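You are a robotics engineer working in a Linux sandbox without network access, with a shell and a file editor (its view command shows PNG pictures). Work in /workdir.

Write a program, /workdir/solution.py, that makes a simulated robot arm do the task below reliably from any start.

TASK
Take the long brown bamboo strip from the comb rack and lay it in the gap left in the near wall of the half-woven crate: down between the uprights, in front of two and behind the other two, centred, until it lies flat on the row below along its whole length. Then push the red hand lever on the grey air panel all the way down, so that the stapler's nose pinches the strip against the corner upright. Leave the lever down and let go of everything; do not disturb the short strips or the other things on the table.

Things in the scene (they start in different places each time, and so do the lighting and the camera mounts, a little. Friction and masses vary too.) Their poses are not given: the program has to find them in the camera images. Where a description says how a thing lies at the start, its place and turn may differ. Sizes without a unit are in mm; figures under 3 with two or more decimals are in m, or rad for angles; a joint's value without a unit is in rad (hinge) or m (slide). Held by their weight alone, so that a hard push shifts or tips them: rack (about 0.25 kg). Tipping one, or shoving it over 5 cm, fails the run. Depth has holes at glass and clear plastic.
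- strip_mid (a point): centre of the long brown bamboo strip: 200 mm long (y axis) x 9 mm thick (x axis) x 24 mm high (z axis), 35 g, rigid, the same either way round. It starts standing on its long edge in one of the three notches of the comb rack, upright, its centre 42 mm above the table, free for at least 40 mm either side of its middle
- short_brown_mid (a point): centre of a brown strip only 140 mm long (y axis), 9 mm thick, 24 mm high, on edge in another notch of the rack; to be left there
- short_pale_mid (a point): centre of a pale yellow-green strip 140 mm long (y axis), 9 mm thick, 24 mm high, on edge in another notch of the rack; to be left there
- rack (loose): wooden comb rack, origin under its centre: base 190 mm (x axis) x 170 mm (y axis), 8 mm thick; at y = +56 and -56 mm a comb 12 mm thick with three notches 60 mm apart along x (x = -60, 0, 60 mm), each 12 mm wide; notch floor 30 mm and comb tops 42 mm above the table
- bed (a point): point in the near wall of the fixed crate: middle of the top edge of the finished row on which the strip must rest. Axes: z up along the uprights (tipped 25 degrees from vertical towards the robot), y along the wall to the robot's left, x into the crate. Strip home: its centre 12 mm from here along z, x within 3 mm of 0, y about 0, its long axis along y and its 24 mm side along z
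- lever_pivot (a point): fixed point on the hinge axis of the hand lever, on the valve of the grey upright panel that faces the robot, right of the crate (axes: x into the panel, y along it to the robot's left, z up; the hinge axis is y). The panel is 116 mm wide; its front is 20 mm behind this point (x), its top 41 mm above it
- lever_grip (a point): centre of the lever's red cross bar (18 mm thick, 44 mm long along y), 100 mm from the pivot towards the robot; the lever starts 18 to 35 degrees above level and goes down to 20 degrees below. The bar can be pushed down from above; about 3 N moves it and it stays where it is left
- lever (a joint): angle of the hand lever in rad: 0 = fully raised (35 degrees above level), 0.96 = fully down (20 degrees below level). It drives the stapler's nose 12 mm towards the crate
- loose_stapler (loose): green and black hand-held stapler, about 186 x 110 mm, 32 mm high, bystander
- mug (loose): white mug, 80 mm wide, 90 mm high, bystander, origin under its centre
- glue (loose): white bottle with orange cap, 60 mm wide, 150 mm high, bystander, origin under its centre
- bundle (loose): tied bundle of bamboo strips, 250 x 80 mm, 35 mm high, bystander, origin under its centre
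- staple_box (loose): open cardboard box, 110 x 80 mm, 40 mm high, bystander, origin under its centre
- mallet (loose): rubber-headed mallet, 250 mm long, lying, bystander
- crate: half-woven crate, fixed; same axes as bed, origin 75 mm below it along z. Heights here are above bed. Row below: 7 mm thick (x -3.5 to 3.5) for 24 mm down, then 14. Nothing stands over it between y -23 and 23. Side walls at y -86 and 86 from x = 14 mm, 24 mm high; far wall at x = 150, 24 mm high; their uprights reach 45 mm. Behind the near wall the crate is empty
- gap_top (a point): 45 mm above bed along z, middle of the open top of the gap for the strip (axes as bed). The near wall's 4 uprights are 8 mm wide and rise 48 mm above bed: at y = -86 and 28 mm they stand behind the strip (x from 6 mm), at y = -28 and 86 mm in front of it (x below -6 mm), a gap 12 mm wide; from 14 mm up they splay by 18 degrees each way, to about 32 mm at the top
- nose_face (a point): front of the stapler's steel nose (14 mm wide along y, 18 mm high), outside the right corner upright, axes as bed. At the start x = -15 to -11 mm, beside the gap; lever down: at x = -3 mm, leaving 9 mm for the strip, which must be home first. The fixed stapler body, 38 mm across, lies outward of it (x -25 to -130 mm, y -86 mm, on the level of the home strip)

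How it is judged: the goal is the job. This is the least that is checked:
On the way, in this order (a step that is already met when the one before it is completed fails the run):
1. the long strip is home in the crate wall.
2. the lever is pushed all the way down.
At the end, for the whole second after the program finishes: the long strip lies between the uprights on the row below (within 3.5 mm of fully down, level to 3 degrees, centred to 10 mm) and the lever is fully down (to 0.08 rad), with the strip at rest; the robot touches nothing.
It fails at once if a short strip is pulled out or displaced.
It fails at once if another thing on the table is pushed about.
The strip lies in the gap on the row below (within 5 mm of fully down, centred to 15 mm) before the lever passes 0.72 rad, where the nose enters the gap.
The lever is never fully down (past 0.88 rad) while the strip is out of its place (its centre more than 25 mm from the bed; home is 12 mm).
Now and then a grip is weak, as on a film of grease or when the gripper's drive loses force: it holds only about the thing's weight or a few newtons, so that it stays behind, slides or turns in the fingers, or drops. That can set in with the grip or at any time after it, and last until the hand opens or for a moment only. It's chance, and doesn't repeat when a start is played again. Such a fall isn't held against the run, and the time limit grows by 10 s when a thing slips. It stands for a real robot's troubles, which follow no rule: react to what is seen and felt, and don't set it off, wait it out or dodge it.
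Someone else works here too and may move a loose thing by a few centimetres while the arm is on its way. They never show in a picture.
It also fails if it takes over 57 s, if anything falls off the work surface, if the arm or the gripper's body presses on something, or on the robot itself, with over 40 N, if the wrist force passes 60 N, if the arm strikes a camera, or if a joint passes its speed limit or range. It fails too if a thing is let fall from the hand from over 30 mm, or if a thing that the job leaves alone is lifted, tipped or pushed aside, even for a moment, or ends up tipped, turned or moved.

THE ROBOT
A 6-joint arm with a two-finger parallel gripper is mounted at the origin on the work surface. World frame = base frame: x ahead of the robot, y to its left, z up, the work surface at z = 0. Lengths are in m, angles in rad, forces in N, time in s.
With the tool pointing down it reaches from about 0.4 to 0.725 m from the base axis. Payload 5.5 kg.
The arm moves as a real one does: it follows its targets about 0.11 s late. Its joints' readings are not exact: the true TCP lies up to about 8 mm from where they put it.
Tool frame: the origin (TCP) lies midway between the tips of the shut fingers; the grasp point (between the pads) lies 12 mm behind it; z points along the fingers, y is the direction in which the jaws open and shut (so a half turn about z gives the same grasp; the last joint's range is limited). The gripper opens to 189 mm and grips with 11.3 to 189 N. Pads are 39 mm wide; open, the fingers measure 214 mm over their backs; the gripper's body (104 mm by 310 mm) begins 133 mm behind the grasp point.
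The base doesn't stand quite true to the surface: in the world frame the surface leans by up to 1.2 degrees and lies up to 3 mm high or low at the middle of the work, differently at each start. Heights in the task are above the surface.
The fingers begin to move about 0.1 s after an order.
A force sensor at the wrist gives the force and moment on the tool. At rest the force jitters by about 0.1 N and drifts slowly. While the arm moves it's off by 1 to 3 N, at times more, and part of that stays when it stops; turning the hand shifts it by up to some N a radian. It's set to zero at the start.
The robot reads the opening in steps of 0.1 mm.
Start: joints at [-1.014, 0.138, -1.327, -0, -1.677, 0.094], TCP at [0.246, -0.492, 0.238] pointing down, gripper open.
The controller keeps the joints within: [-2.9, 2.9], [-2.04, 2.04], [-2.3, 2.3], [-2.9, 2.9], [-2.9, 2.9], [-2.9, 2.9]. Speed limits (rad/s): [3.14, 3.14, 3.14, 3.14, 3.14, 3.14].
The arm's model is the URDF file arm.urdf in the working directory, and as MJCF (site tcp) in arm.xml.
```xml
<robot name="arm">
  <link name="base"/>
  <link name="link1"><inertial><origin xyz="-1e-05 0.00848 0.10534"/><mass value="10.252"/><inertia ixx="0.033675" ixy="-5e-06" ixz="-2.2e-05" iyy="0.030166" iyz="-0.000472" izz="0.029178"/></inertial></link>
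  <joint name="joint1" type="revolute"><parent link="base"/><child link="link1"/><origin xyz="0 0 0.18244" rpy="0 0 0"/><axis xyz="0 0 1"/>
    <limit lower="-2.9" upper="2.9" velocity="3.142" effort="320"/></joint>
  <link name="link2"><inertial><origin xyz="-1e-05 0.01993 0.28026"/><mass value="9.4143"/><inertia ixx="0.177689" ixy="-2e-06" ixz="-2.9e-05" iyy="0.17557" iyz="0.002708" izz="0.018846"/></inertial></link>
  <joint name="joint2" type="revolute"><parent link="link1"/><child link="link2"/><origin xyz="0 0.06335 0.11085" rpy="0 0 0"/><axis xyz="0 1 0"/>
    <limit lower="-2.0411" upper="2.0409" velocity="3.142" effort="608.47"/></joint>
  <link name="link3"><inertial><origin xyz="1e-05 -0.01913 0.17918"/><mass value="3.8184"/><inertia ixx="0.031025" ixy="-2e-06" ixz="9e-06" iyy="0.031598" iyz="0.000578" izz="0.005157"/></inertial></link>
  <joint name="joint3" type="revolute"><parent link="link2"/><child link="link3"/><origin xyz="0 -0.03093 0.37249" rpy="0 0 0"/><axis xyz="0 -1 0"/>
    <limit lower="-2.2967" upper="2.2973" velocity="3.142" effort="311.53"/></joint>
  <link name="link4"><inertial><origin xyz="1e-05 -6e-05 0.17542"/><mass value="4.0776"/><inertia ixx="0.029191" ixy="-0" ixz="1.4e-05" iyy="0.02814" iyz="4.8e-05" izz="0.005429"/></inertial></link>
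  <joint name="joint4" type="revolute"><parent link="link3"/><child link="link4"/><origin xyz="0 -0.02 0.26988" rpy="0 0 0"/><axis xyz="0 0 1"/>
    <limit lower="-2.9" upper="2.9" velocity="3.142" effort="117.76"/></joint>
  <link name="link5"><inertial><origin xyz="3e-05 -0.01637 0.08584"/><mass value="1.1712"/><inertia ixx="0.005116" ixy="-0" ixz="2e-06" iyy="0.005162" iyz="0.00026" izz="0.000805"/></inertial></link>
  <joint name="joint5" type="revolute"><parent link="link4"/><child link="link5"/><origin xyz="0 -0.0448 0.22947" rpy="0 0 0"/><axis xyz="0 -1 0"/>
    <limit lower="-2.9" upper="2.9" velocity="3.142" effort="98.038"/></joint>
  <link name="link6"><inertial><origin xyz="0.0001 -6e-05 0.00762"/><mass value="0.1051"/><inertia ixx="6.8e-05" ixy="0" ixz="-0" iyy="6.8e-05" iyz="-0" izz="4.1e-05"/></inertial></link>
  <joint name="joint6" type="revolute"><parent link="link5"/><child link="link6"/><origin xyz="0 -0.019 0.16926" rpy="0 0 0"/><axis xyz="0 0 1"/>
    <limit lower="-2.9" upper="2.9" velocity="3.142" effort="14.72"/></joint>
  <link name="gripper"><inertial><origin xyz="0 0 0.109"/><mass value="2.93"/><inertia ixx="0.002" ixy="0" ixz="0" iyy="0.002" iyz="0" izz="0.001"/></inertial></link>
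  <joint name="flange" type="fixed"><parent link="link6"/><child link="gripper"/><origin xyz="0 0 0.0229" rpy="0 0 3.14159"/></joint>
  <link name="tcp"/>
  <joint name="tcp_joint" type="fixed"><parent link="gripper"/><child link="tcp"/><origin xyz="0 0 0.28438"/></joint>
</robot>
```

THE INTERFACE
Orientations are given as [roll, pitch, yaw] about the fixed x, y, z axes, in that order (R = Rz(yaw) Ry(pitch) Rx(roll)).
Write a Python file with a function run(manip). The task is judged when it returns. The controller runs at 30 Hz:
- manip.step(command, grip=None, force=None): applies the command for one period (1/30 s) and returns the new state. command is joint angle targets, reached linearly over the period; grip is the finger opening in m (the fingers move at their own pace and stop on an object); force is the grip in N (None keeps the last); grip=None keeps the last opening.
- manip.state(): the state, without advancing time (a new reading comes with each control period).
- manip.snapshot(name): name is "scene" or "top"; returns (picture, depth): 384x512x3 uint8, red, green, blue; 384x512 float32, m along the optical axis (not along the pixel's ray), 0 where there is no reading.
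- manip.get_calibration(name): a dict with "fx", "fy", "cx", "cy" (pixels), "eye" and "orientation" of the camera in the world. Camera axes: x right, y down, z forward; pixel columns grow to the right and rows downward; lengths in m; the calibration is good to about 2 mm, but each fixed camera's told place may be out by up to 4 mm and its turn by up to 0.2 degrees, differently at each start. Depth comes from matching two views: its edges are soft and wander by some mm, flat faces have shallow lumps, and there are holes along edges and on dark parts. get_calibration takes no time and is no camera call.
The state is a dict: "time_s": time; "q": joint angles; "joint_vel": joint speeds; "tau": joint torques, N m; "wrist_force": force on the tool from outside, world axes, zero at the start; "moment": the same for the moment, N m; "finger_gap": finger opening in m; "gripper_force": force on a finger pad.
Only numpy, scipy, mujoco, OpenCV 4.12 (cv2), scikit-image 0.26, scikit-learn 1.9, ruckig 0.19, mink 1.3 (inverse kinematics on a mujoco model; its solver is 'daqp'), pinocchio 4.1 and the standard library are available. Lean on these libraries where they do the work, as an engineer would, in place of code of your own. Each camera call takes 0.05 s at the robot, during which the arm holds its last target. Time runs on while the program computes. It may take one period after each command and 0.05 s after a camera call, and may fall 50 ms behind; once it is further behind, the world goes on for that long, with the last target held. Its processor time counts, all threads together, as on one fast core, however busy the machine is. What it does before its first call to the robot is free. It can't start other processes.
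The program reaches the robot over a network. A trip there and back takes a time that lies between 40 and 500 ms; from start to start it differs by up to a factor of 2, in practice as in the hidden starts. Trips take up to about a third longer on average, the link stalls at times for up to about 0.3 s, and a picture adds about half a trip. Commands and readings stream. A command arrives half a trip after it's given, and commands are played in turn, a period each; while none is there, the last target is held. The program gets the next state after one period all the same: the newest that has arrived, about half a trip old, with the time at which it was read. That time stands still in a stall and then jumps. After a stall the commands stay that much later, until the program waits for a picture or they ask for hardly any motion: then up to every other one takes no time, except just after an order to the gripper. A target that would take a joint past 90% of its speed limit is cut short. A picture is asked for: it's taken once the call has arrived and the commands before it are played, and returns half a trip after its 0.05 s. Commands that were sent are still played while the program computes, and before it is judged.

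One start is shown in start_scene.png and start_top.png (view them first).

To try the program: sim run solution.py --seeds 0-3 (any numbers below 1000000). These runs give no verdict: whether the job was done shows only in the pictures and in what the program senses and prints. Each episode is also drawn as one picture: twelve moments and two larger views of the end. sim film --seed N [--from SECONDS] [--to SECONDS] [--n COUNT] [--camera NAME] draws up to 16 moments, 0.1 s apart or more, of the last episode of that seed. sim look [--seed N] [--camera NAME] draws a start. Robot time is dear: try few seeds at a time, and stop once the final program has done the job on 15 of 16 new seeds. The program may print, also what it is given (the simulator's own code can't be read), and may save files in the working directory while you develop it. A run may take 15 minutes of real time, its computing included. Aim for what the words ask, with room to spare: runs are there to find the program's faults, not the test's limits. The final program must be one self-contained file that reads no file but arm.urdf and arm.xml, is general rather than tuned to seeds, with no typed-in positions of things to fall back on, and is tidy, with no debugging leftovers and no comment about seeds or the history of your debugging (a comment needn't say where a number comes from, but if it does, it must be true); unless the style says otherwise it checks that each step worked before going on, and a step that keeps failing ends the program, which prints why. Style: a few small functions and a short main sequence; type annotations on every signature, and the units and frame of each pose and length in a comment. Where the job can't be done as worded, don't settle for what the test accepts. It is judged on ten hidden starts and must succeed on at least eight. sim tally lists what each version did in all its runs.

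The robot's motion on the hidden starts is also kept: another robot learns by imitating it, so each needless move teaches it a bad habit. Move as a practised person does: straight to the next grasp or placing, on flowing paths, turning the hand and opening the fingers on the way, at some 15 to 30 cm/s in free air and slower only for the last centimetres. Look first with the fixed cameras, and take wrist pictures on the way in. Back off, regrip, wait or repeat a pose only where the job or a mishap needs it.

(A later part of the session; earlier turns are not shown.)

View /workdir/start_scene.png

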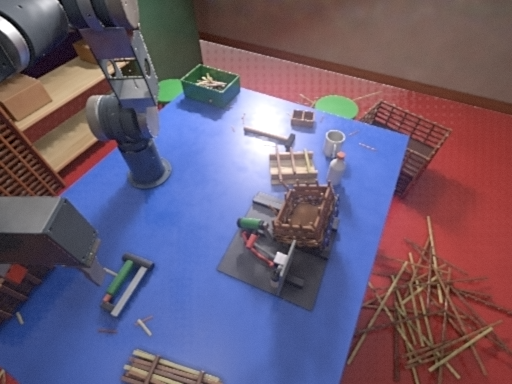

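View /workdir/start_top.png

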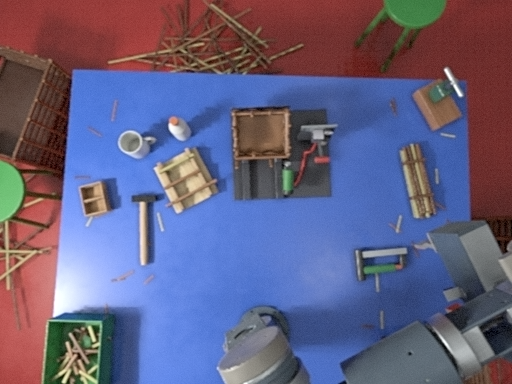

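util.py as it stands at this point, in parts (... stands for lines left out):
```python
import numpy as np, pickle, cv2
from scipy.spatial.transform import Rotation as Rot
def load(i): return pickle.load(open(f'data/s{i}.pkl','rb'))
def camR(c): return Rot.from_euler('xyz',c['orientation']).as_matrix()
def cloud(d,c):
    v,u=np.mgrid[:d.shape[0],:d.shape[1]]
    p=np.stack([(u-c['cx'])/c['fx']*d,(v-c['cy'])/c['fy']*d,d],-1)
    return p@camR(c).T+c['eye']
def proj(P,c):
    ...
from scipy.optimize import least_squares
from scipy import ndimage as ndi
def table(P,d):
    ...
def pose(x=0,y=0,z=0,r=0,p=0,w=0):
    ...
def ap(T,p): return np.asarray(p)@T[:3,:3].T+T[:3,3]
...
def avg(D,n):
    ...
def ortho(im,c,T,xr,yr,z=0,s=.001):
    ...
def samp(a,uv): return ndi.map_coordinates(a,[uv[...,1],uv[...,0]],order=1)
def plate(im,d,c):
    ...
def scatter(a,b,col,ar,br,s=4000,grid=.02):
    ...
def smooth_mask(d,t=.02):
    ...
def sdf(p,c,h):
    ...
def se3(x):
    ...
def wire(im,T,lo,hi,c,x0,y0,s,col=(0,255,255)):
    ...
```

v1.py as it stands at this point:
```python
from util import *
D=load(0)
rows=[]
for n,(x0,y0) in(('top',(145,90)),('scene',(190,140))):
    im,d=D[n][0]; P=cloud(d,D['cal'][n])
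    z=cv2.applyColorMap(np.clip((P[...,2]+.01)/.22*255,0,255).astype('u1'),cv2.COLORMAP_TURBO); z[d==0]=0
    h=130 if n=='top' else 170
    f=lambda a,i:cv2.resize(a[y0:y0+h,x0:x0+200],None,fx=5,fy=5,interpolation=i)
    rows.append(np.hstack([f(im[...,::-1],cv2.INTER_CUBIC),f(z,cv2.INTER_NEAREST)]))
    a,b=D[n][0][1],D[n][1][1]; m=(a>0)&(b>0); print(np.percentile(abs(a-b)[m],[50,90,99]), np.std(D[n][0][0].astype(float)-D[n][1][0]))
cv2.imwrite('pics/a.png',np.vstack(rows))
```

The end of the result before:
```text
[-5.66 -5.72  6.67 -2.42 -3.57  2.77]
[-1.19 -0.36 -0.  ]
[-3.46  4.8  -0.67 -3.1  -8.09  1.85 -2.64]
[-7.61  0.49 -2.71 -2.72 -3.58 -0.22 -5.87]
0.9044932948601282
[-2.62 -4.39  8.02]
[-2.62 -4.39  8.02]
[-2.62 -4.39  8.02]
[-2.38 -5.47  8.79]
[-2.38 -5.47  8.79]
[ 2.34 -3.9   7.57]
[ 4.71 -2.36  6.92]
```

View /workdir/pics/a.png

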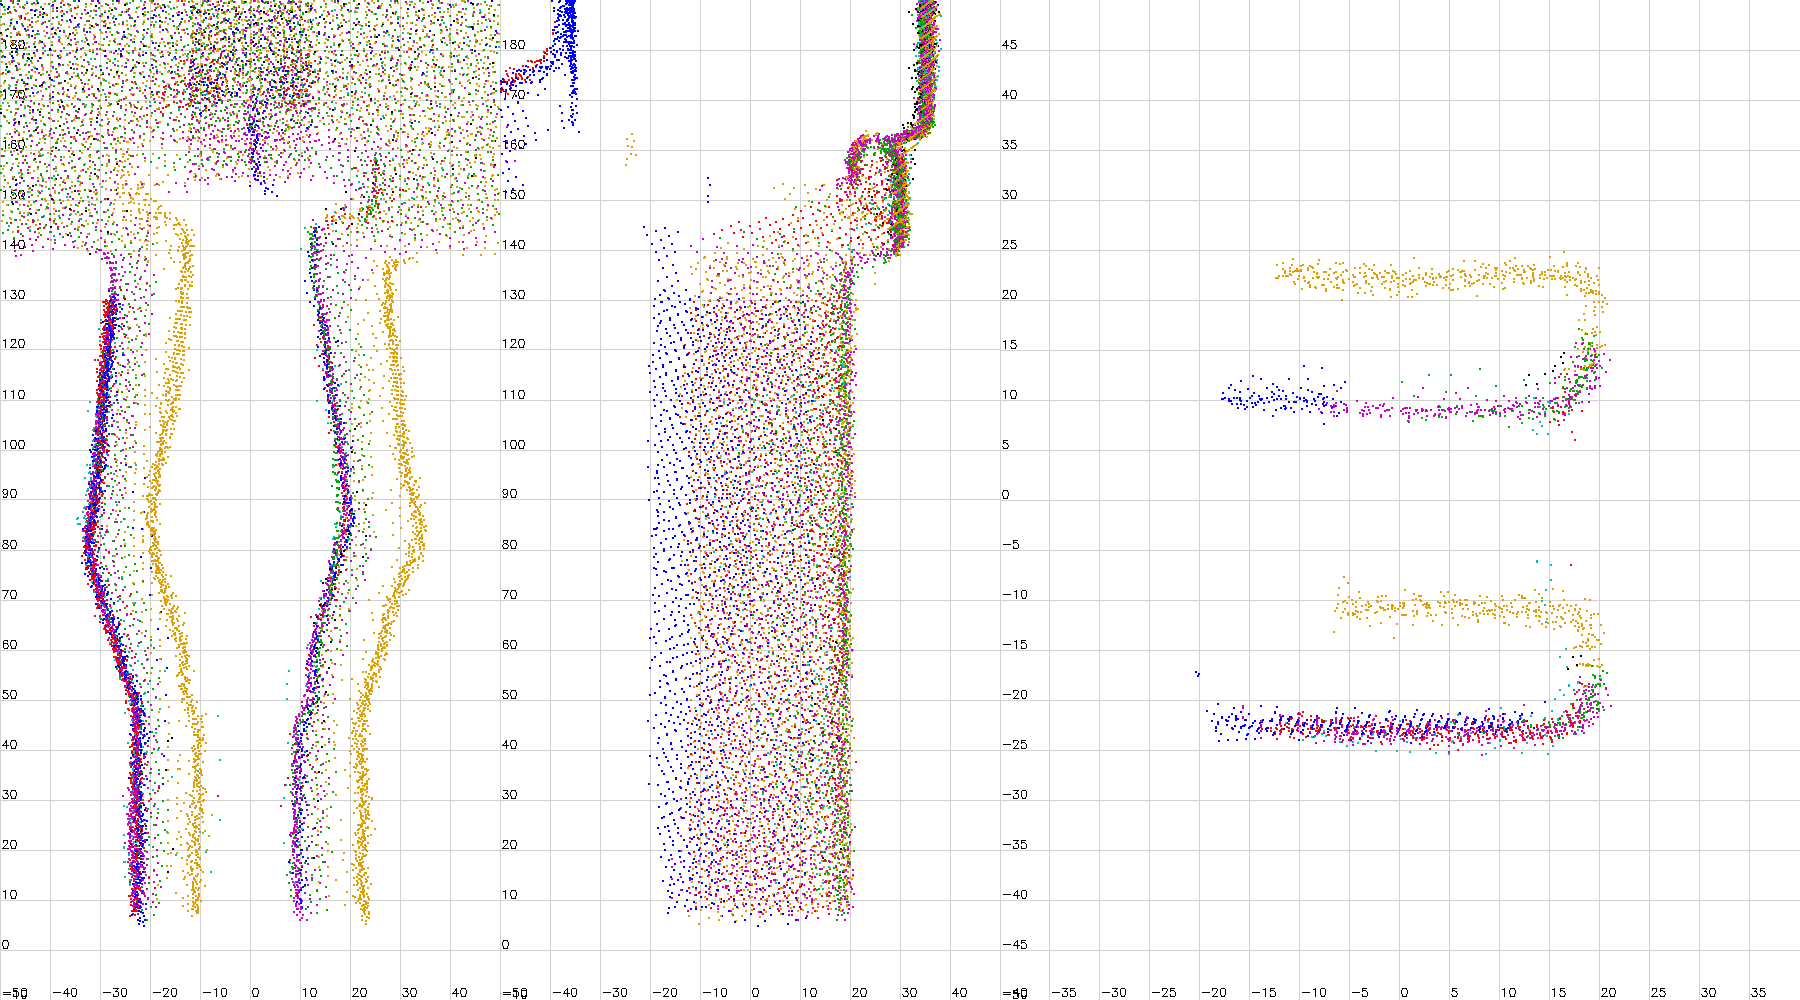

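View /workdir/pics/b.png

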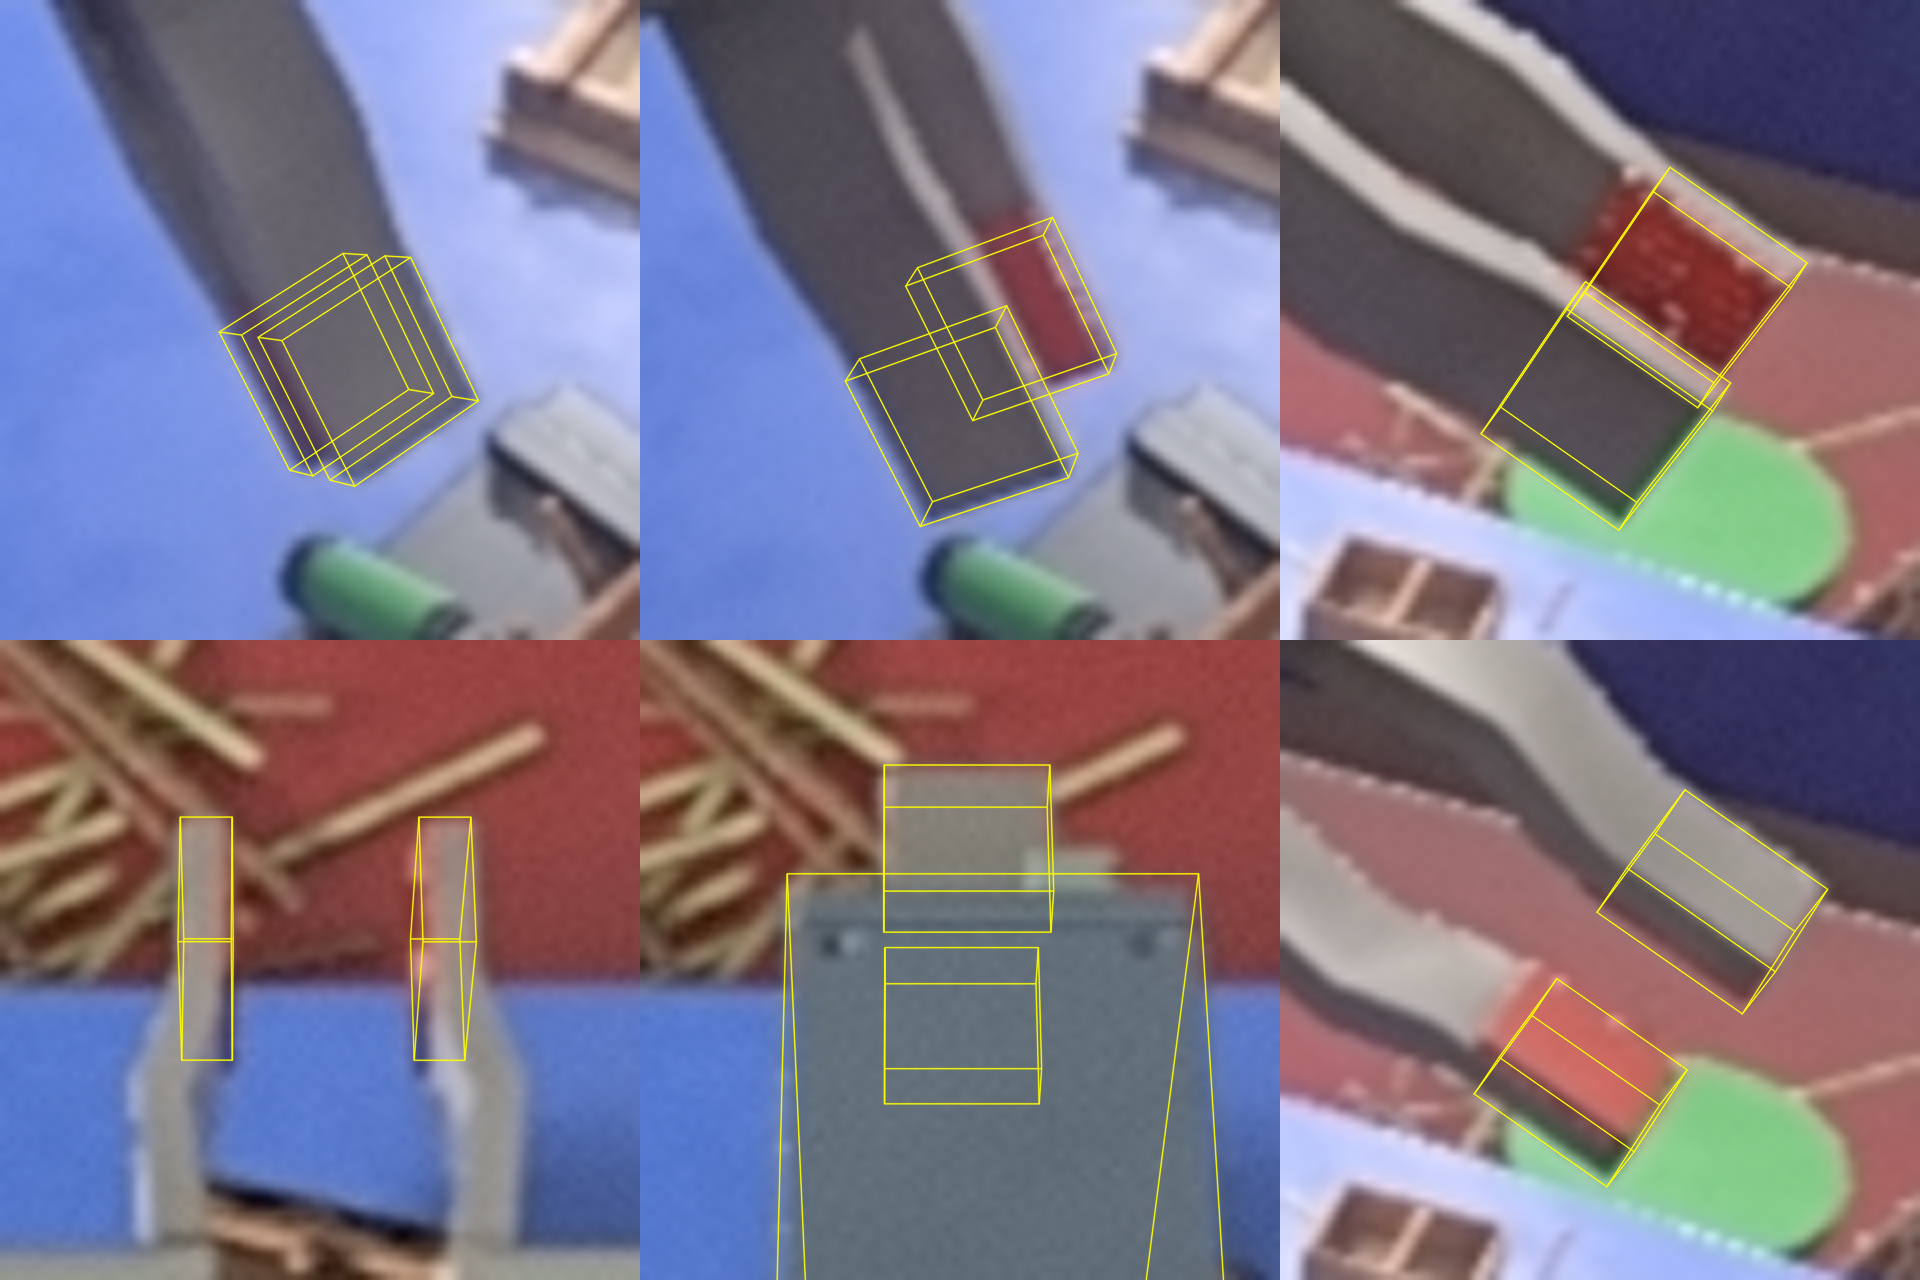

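```bash
cd /workdir; cat > per.py <<'E'
from __future__ import annotations
import itertools
from dataclasses import dataclass
import cv2, numpy as np
from scipy.spatial.transform import Rotation
Array=np.ndarray
MM=1e-3
def pose(x=0,y=0,z=0,roll=0,pitch=0,yaw=0):
    T=np.eye(4);T[:3,:3]=Rotation.from_euler('xyz',[roll,pitch,yaw]).as_matrix();T[:3,3]=x,y,z;return T
def twist(v):
    T=np.eye(4);T[:3,:3]=Rotation.from_rotvec(v[3:]).as_matrix();T[:3,3]=v[:3];return T
def apply(T,p): return p@T[:3,:3].T+T[:3,3]
inv=np.linalg.inv
def unit(v): return v/np.linalg.norm(v,axis=-1,keepdims=True)
def dot(a,b): return (a*b).sum(-1)
def box(x,y,z,frame=np.eye(4)):
    lo,hi=np.sort([x,y,z]).T*MM
    return frame@pose(*(lo+hi)/2),(hi-lo)/2
def ticks(half,inset,step):
    n=max(1,round(2*(half-inset)/step));return (np.arange(n)-(n-1)/2)*2*(half-inset)/n
class Model:
    def __init__(self,boxes,step=.008):
        self.boxes=boxes;faces=[];edges=[];self.fid=[];self.eid=[]
        for bi,(frame,half) in enumerate(boxes):
            for i,j,k in((0,1,2),(1,2,0),(2,0,1)):
                a,b,c=frame[:3,[i,j,k]].T;o=frame[:3,3]
                for s,u,v in itertools.product((-1,1),ticks(half[j],.004,step),ticks(half[k],.004,step)):
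                    faces.append((o+s*half[i]*a+u*b+v*c,s*a));self.fid.append((bi,'xyz'[i]+'-+'[s>0]))
                for s,t,u in itertools.product((-1,1),(-1,1),ticks(half[i],.001,step/2)):
                    edges.append((o+u*a+s*half[j]*b+t*half[k]*c,s*b,t*c));self.eid.append((bi,'xyz'[j]+'-+'[s>0]+'xyz'[k]+'-+'[t>0]))
        self.faces=np.array(faces);self.edges=np.array(edges)
    def cast(self,origin,rays):
        first=np.full(len(rays),np.inf)
        for frame,half in self.boxes:
            o,d=apply(inv(frame),origin),rays@frame[:3,:3]+1e-12
            mid,span=-o/d,half/abs(d)
            enter,leave=(mid-span).max(1),(mid+span).min(1)
            first=np.where(enter<leave,np.minimum(first,enter),first)
        return first
    def seen_from(self,eye):
        p,n=self.faces.transpose(1,0,2)
        k=np.flatnonzero(dot(n,unit(eye-p))>.3);k=k[self.cast(eye,p[k]-eye)>.9999]
        e,a,b=self.edges.transpose(1,0,2)
        m=np.flatnonzero(dot(a,eye-e)*dot(b,eye-e)<0);e,a,b=e[m],a[m],b[m]
        out=unit(np.cross(np.cross(a,b),e-eye));out*=np.sign(dot(out,a+b))[:,None]
        free=(self.cast(eye,e+.0005*out-eye)>1.015)&(self.cast(eye,e+.005*out-eye)>1.015)
        self.last=k,m[free]
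        return p[k],n[k],e[free],out[free]
@dataclass
class View:
    rgb:Array;depth:Array;lens:Array;pose:Array
    def read(self,image,points):
        p=apply(inv(self.pose),points);uv=(p[...,:2]/p[...,2:]*self.lens[:2]+self.lens[2:]).astype('f4')
        if not uv.size: return np.zeros(uv.shape[:-1]+image.shape[2:])
        return cv2.remap(image,uv.reshape(len(uv),-1,2),None,cv2.INTER_CUBIC if image.ndim==3 else cv2.INTER_LINEAR).reshape(uv.shape[:-1]+image.shape[2:])
    def behind(self,points):
        z=apply(inv(self.pose),points)[...,2]
        return (self.read(self.depth,points)/z-1)[...,None]*(points-self.pose[:3,3])
    def cloud(self):
        v,u=np.indices(self.depth.shape);fx,fy,cx,cy=self.lens
        return apply(self.pose,np.dstack([(u-cx)/fx,(v-cy)/fy,np.ones(u.shape)])*self.depth[...,None])
def mkview(shot,c):
    return View(shot[0].astype('f4'),np.where(shot[1]>0,shot[1],np.nan).astype('f4'),np.array([c[k] for k in('fx','fy','cx','cy')]),pose(*c['eye'],*c['orientation']))
def edge_offsets(view,p,n,reach):
    s=np.linspace(-2*reach,2*reach,33)
    col=view.read(view.rgb,p[:,None]+s[:,None]*n[:,None])
    g=np.linalg.norm(col[:,4:]-col[:,:-4],axis=-1)/(s[4]-s[0]);s=s[2:-2]
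    peak=(g[:,1:-1]>=g[:,2:])&(g[:,1:-1]>g[:,:-2])&(g[:,1:-1]>4000)
    sc=peak*g[:,1:-1]*np.exp(-.5*(s[1:-1]/reach)**2)
    return np.where(sc.max(1)>0,s[1:-1][sc.argmax(1)],np.nan)
def track(model,guess,views,spread,reaches=(8,6,4,3,3,3),dbg=None):
    x=np.zeros(6);W=np.diag(1/np.maximum(spread,1e-6)**2)
    seen=[model.seen_from(apply(inv(guess),v.pose[:3,3])) for v in views]
    for reach in np.array(reaches)*MM:
        T=guess@twist(x);R=T[:3,:3];H=W.copy();g=-W@x
        for v,(p,n,e,o) in zip(views,seen):
            rd=dot(v.behind(apply(T,p)),n@R.T);re=edge_offsets(v,apply(T,e),o@R.T,reach)
            for pp,nn,r,sig,c in((p,n,rd,.004,reach*1.2),(e,o,re,.002,reach*.8)):
                w=np.nan_to_num(1/(1+(r/c)**2)**2)/sig**2;J=np.c_[nn,np.cross(pp,nn)]
                H+=J.T*w@J;g+=J.T@(w*np.nan_to_num(r))
        x+=np.linalg.solve(H,g)
    if dbg is not None: dbg.update(rd=rd,re=re,e=e,o=o,p=p,ids=model.last,sd=np.sqrt(np.diag(inv(H))))
    return guess@twist(x)
def table_pose(view):
    p=view.cloud()[::3,::3].reshape(-1,3);p=p[(abs(p[:,2])<.03)&(np.hypot(p[:,0],p[:,1])<.9)&(p[:,0]>.15)]
    A=np.c_[p[:,:2],np.ones(len(p))];k=np.ones(len(p),bool)
    for t in(.012,.006,.004,.003,.003):
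        c=np.linalg.lstsq(A[k],p[k,2],rcond=None)[0];k=abs(A@c-p[:,2])<t
    return pose(z=c[2],roll=c[1],pitch=-c[0])
def search(model,points,yaws,ceiling,cell):
    p=points[(points[:,2]>-.01)&(points[:,2]<ceiling)]
    lo=p[:,:2].min(0);ij=np.round((p[:,:2]-lo)/cell).astype(int)
    H=np.full(ij.max(0)+1,-1,'f4');np.maximum.at(H,tuple(ij.T),p[:,2].astype('f4'));K=(H>-1).astype('f4');H*=K
    e=model.edges[:,0,:2];mid=(e.max(0)+e.min(0))/2;half=np.ptp(e,axis=0)/2+.015
    n=int(np.hypot(*half)/cell);xy=(np.indices((2*n+1,)*2).reshape(2,-1).T-n)*cell
    T=np.maximum(0,1-model.cast(np.c_[xy+mid,np.ones(len(xy))],np.tile([0,0,-1.],(len(xy),1))));M=(abs(xy)<half).all(1)
    TM=np.c_[T,M].reshape(2*n+1,-1,2).astype('f4');best=(-np.inf,None)
    for yaw in yaws:
        T,M=cv2.split(cv2.warpAffine(TM,cv2.getRotationMatrix2D((n,n),np.degrees(yaw),1),TM.shape[:2]))
        sc=sum(cv2.matchTemplate(a,b,cv2.TM_CCORR) for a,b in((H,2*T),(K,-T*T),(H*H,-.5*M)))/(.5*(T*T).sum())
        if sc.max()>best[0]: best=sc.max(),pose(*(lo+(np.array(np.unravel_index(sc.argmax(),sc.shape))+n)*cell),yaw=yaw)@pose(*-mid)
    return best
def fixture(bed=108,plate=(-130,202,-250,110),floor=-71,panel=(83,89,-249,-133,168)):
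    BED=pose(z=bed*MM,pitch=-np.radians(25))
    B=[box(plate[:2],plate[2:],(0,4)),box((0,150),(-86,86),(-75,floor),BED),box((-3.5,3.5),(-90,90),(-24,0),BED),
       box((14,150),(-89.5,-82.5),(-24,24),BED),box((14,150),(82.5,89.5),(-24,24),BED),box((146.5,153.5),(-90,90),(-24,24),BED),
       box(panel[:2],panel[2:4],(4,panel[4]))]
    for y,s in((-86,1),(-28,-1),(28,1),(86,-1)):
        B.append(box((0,5*s),(-4,4),(0,36),BED@pose(s*.006,y*MM,.014,pitch=s*np.radians(18))))
    return Model(B,.01)
RACK=Model([box((-95,95),(-85,85),(0,8))]+[box((-95,95),(y-6,y+6),(8,42)) for y in(-56,56)]+[box((x-4.5,x+4.5),(-65,65),(30,54)) for x in(-60,0,60)])
STRIP=Model([box((-4.5,4.5),(-100,100),(-12,12))],.005)
def hand(gap):
    g=gap/2
    return Model([box((-35.3,35.3),(-155,155),(-284.4,-162))]+[box((-19.5,19.5),(s*g,s*(g+12.5)),(-48,0)) for s in(-1,1)])
def draw(v,model,T,dbg=None,s=6,w=130,ctr=None):
    p=apply(inv(v.pose),apply(T,model.edges[:,0].mean(0) if ctr is None else np.array(ctr)));o=np.round(p[:2]/p[2]*v.lens[:2]+v.lens[2:]-w/2)
    im=cv2.resize(cv2.getRectSubPix(v.rgb.astype('u1'),(w,w),tuple(o+(w-1)/2))[...,::-1],None,fx=s,fy=s,interpolation=cv2.INTER_CUBIC)
    def pts(P,col):
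        p=apply(inv(v.pose),apply(T,P));uv=(p[:,:2]/p[:,2:]*v.lens[:2]+v.lens[2:]-o+.5)*s-.5
        for a in uv[np.isfinite(uv[:,0])]: cv2.circle(im,tuple(np.round(a).astype(int)),1,col,-1)
    if dbg: pts(dbg['e']+dbg['o']*dbg['re'][:,None],(0,0,255));pts(dbg['e'],(0,255,255))
    else: pts(model.seen_from(apply(inv(T),v.pose[:3,3]))[2],(0,255,255))
    return im
def vec(T): return np.r_[T[:3,3]*1e3,Rotation.from_matrix(T[:3,:3]).as_euler('xyz',degrees=True)]
E
cat > t1.py <<'E'
from per import *
import pickle,time,collections
np.set_printoptions(precision=2,suppress=True,linewidth=150)
cv2.setNumThreads(1)
FIX=fixture();ims=[];acc=collections.defaultdict(list)
for i in range(8):
    D=pickle.load(open(f'data/s{i}.pkl','rb'))
    for n in('top','scene'):
      for k in range(3):
        v=mkview(D[n][k],D['cal'][n]);t0=time.time();v.pose=inv(table_pose(v))@v.pose;t1=time.time()
        if n=='top': sc,F0=search(FIX,v.cloud().reshape(-1,3),np.radians(np.arange(-45,46,3)),.23,.008)
        t2=time.time();d={};F=track(FIX,F0,[v],[.02,.02,0,0,0,.1],dbg=d);t3=time.time()
        print(i,n,round(sc,2),vec(F0)[[0,1,5]],vec(F)[[0,1,5]],np.array([t1-t0,t2-t1,t3-t2]))
        for ids,names,r in((d['ids'][0],FIX.fid,d['rd']),(d['ids'][1],FIX.eid,d['re'])):
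            a=collections.defaultdict(list)
            for j,x in zip(ids,r):
                if abs(x)<.008:a[names[j]].append(x)
            for key in a: acc[key,n].append((np.median(a[key])*1e3,len(a[key])))
        if i<3 and k==0: ims.append(draw(v,FIX,F,d,5,150))
for k in sorted(acc):
    a=np.array(acc[k])
    if len(a)>8 and a[:,1].mean()>2:print(k,len(a),'%.1f +- %.1f n=%d'%(a[:,0].mean(),a[:,0].std(),a[:,1].mean()))
cv2.imwrite('pics/a.png',np.vstack([np.hstack(ims[::2]),np.hstack(ims[1::2])]))
E
OMP_NUM_THREADS=1 python3 t1.py
```

View /workdir/pics/a.png

```text
0 top 0.46 [635.99   6.18 -15.  ] [633.08   3.32 -15.66] [0.01 0.05 0.02]
0 top 0.48 [635.77  -1.09 -15.  ] [635.27  -0.65 -15.31] [0.01 0.04 0.02]
0 top 0.51 [634.35   0.03 -15.  ] [630.55   0.65 -14.74] [0.01 0.05 0.02]
0 scene 0.51 [634.35   0.03 -15.  ] [629.11  -3.24 -14.69] [0.01 0.   0.02]
0 scene 0.51 [634.35   0.03 -15.  ] [629.01  -3.06 -14.69] [0.01 0.   0.02]
0 scene 0.51 [634.35   0.03 -15.  ] [628.81  -3.13 -14.68] [0.01 0.   0.02]
1 top 0.52 [587.01 -60.32  12.  ] [584.9  -63.31  12.63] [0.01 0.05 0.02]
1 top 0.52 [586.99 -63.32  12.  ] [584.88 -64.7   12.63] [0.01 0.05 0.02]
1 top 0.5 [587.81 -65.74  12.  ] [585.13 -64.69  12.45] [0.01 0.05 0.02]
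1 scene 0.5 [587.81 -65.74  12.  ] [587.53 -71.4   12.36] [0.01 0.   0.02]
1 scene 0.5 [587.81 -65.74  12.  ] [587.58 -71.29  12.28] [0.01 0.   0.02]
1 scene 0.5 [587.81 -65.74  12.  ] [587.54 -71.16  12.31] [0.01 0.   0.02]
2 top 0.47 [660.68 -39.55 -12.  ] [655.1  -40.26 -11.68] [0.01 0.05 0.02]
2 top 0.42 [661.06 -38.12 -12.  ] [655.34 -40.02 -11.68] [0.01 0.05 0.02]
2 top 0.43 [661.88 -36.5  -12.  ] [655.73 -39.79 -11.81] [0.01 0.05 0.02]
2 scene 0.43 [661.88 -36.5  -12.  ] [657.28 -39.06 -12.33] [0.01 0.   0.02]
2 scene 0.43 [661.88 -36.5  -12.  ] [657.55 -38.89 -12.33] [0.01 0.   0.02]
2 scene 0.43 [661.88 -36.5  -12.  ] [657.3  -39.22 -12.36] [0.01 0.   0.02]
3 top 0.46 [584.88 -87.59   3.  ] [585.31 -87.14   2.13] [0.01 0.05 0.02]
3 top 0.48 [583.81 -87.71   3.  ] [584.75 -87.26   2.26] [0.01 0.05 0.02]
3 top 0.43 [585.06 -84.91   3.  ] [585.15 -86.52   2.25] [0.01 0.05 0.02]
3 scene 0.43 [585.06 -84.91   3.  ] [583.81 -86.31   2.28] [0.01 0.   0.02]
3 scene 0.43 [585.06 -84.91   3.  ] [583.77 -86.32   2.31] [0.01 0.   0.02]
3 scene 0.43 [585.06 -84.91   3.  ] [583.67 -86.3    2.3 ] [0.01 0.   0.02]
4 top 0.37 [ 550.2  -205.34  -12.  ] [ 547.68 -202.52  -12.01] [0.01 0.05 0.02]
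4 top 0.41 [ 554.56 -200.89  -15.  ] [ 551.65 -200.04  -13.85] [0.01 0.05 0.02]
4 top 0.43 [ 554.3  -203.27  -15.  ] [ 552.08 -202.43  -14.31] [0.01 0.05 0.02]
4 scene 0.43 [ 554.3  -203.27  -15.  ] [ 552.3  -201.49  -13.76] [0.01 0.   0.02]
4 scene 0.43 [ 554.3  -203.27  -15.  ] [ 552.52 -201.5   -13.92] [0.01 0.   0.02]
4 scene 0.43 [ 554.3  -203.27  -15.  ] [ 552.61 -201.73  -14.  ] [0.01 0.   0.02]
5 top 0.44 [629.34 -87.25  -6.  ] [623.93 -88.05  -6.06] [0.01 0.05 0.02]
5 top 0.47 [629.11 -88.5   -6.  ] [623.83 -88.08  -6.15] [0.01 0.05 0.02]
5 top 0.43 [628.35 -91.08  -6.  ] [623.72 -89.31  -6.27] [0.01 0.05 0.02]
5 scene 0.43 [628.35 -91.08  -6.  ] [624.21 -89.01  -6.37] [0.01 0.   0.02]
5 scene 0.43 [628.35 -91.08  -6.  ] [624.3  -89.27  -6.18] [0.01 0.   0.02]
5 scene 0.43 [628.35 -91.08  -6.  ] [624.28 -89.25  -6.31] [0.01 0.   0.02]
6 top 0.47 [639.38 -37.98  -3.  ] [639.93 -38.21  -3.64] [0.01 0.05 0.02]
6 top 0.43 [638.37 -39.47  -3.  ] [633.56 -37.86  -3.32] [0.01 0.05 0.02]
6 top 0.42 [639.4  -33.25  -3.  ] [638.84 -37.73  -2.96] [0.01 0.05 0.02]
6 scene 0.42 [639.4  -33.25  -3.  ] [636.43 -36.36  -3.77] [0.01 0.   0.02]
6 scene 0.42 [639.4  -33.25  -3.  ] [636.55 -36.39  -3.83] [0.01 0.   0.02]
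6 scene 0.42 [639.4  -33.25  -3.  ] [636.66 -36.36  -3.8 ] [0.01 0.   0.02]
7 top 0.44 [ 588.86 -136.25   -9.  ] [ 584.23 -137.8    -7.82] [0.01 0.04 0.02]
7 top 0.44 [ 590.28 -134.25   -9.  ] [ 585.42 -137.12   -8.13] [0.01 0.05 0.02]
7 top 0.46 [ 589.8  -138.61   -9.  ] [ 585.03 -138.1    -7.97] [0.01 0.05 0.02]
7 scene 0.46 [ 589.8  -138.61   -9.  ] [ 586.91 -138.05   -8.72] [0.01 0.   0.02]
7 scene 0.46 [ 589.8  -138.61   -9.  ] [ 586.82 -137.9    -8.79] [0.01 0.   0.02]
7 scene 0.46 [ 589.8  -138.61   -9.  ] [ 586.63 -137.96   -8.73] [0.01 0.   0.02]
((0, 'y+z+'), 'scene') 24 0.2 +- 0.6 n=30
((0, 'y+z+'), 'top') 11 -0.7 +- 0.4 n=63
((0, 'y+z-'), 'top') 13 -0.4 +- 0.6 n=65
((0, 'y-z+'), 'top') 24 0.5 +- 0.4 n=53
((0, 'y-z-'), 'scene') 21 0.5 +- 0.3 n=65
((0, 'z+'), 'scene') 24 -0.2 +- 0.2 n=456
((0, 'z+'), 'top') 24 -0.1 +- 0.4 n=429
((0, 'z+x+'), 'scene') 12 -1.3 +- 0.5 n=72
((0, 'z+x+'), 'top') 24 -0.8 +- 0.9 n=49
((0, 'z+x-'), 'scene') 24 1.6 +- 0.6 n=54
((0, 'z-x+'), 'scene') 12 -0.8 +- 0.6 n=48
((0, 'z-x-'), 'top') 24 1.5 +- 0.4 n=67
((1, 'x+'), 'scene') 16 2.5 +- 3.1 n=3
((1, 'y+z+'), 'scene') 24 0.3 +- 0.7 n=19
((1, 'y+z-'), 'top') 9 0.6 +- 1.9 n=10
((1, 'y-'), 'scene') 21 3.6 +- 1.6 n=6
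((1, 'y-z+'), 'top') 12 0.8 +- 0.6 n=12
((1, 'y-z-'), 'scene') 24 0.6 +- 0.5 n=27
((1, 'z+'), 'scene') 24 3.6 +- 1.4 n=62
((1, 'z+'), 'top') 24 2.1 +- 1.1 n=171
((1, 'z+x-'), 'scene') 24 0.6 +- 0.6 n=24
((1, 'z+x-'), 'top') 24 0.1 +- 0.7 n=30
((1, 'z-x+'), 'scene') 24 0.0 +- 0.6 n=32
((1, 'z-x+'), 'top') 24 0.0 +- 1.0 n=33
((2, 'x+'), 'scene') 24 -3.0 +- 2.3 n=21
((2, 'x+y+'), 'top') 9 0.2 +- 1.3 n=3
((2, 'x-y+'), 'top') 15 1.2 +- 1.4 n=4
((2, 'x-y-'), 'scene') 24 0.4 +- 1.4 n=4
((2, 'z+'), 'scene') 24 -3.0 +- 1.3 n=11
((2, 'z+'), 'top') 24 -4.5 +- 2.8 n=4
((2, 'z+x-'), 'scene') 24 -0.3 +- 0.9 n=28
((2, 'z+x-'), 'top') 24 0.2 +- 0.8 n=35
((2, 'z-x+'), 'scene') 24 0.5 +- 0.4 n=27
((2, 'z-x+'), 'top') 24 -0.5 +- 1.1 n=31
((3, 'x-y+'), 'top') 24 0.7 +- 1.3 n=8
((3, 'x-y-'), 'scene') 24 1.2 +- 0.9 n=6
((3, 'y+z+'), 'scene') 24 0.7 +- 0.7 n=26
((3, 'y+z-'), 'top') 24 0.0 +- 0.8 n=25
((3, 'y-'), 'scene') 21 0.2 +- 0.8 n=51
((3, 'y-z+'), 'top') 24 0.3 +- 0.4 n=26
((3, 'y-z-'), 'scene') 24 0.1 +- 0.6 n=25
((3, 'z+'), 'scene') 24 -0.0 +- 2.4 n=8
((3, 'z+'), 'top') 19 -2.1 +- 3.3 n=2
((4, 'x-y+'), 'top') 15 -0.6 +- 1.7 n=8
((4, 'x-y-'), 'scene') 24 -0.3 +- 1.4 n=4
((4, 'x-y-'), 'top') 9 0.9 +- 0.6 n=9
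((4, 'y+z+'), 'scene') 24 -1.1 +- 0.9 n=26
((4, 'y+z+'), 'top') 9 0.6 +- 0.6 n=27
((4, 'y+z-'), 'top') 15 1.3 +- 1.2 n=26
((4, 'y-'), 'scene') 24 -0.6 +- 1.9 n=42
((4, 'y-z+'), 'top') 15 -0.3 +- 0.8 n=25
((4, 'y-z-'), 'scene') 24 0.1 +- 0.6 n=18
((4, 'y-z-'), 'top') 9 -0.4 +- 0.9 n=25
((4, 'z+'), 'scene') 24 -1.2 +- 2.1 n=8
((5, 'x+'), 'scene') 24 -3.6 +- 2.5 n=50
((5, 'x+y+'), 'scene') 24 -0.4 +- 1.6 n=9
((5, 'x+y+'), 'top') 9 0.7 +- 0.7 n=9
((5, 'x+y-'), 'top') 24 0.2 +- 1.3 n=9
((5, 'x-y+'), 'top') 15 1.9 +- 1.6 n=7
((5, 'y-'), 'scene') 21 0.5 +- 1.7 n=3
((5, 'z+'), 'scene') 24 -3.0 +- 2.2 n=12
((5, 'z+'), 'top') 22 -0.5 +- 2.9 n=3
((5, 'z+x-'), 'scene') 24 0.0 +- 0.7 n=31
((5, 'z+x-'), 'top') 24 -0.1 +- 1.0 n=32
((5, 'z-x+'), 'scene') 24 0.2 +- 0.8 n=35
((5, 'z-x+'), 'top') 24 0.0 +- 0.7 n=35
((6, 'x+y+'), 'scene') 24 -0.1 +- 2.3 n=28
((6, 'x+y+'), 'top') 24 0.3 +- 0.9 n=27
((6, 'x-y-'), 'scene') 21 -0.2 +- 0.8 n=28
((6, 'x-y-'), 'top') 24 -0.6 +- 0.5 n=31
((6, 'z+'), 'scene') 16 -3.5 +- 1.3 n=6
((6, 'z+x+'), 'top') 24 -0.0 +- 1.1 n=22
((6, 'z+x-'), 'scene') 24 0.6 +- 0.9 n=22
((7, 'x+y+'), 'scene') 24 0.1 +- 1.2 n=4
((7, 'x+y+'), 'top') 24 0.6 +- 1.4 n=3
((7, 'x-y-'), 'scene') 24 -1.4 +- 1.5 n=6
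((7, 'x-y-'), 'top') 24 0.0 +- 1.7 n=7
((8, 'x+y+'), 'scene') 24 0.3 +- 1.6 n=7
((8, 'x+y-'), 'top') 21 0.3 +- 1.0 n=7
((8, 'x-y+'), 'top') 21 0.7 +- 0.7 n=7
((8, 'x-y-'), 'scene') 24 -0.6 +- 1.3 n=6
((9, 'x+y+'), 'scene') 24 -0.8 +- 1.5 n=7
((9, 'x+y+'), 'top') 18 1.2 +- 1.5 n=7
((9, 'x-y-'), 'scene') 24 -0.3 +- 0.8 n=7
((9, 'x-y-'), 'top') 21 -1.0 +- 1.6 n=6
((10, 'x+y+'), 'scene') 24 -1.2 +- 2.1 n=6
((10, 'x+y+'), 'top') 9 1.1 +- 0.9 n=6
((10, 'x+y-'), 'top') 15 0.3 +- 1.2 n=7
((10, 'x-y+'), 'top') 15 0.6 +- 1.2 n=7
((10, 'x-y-'), 'scene') 24 -0.1 +- 1.4 n=7
((10, 'x-y-'), 'top') 9 0.5 +- 1.3 n=7
```

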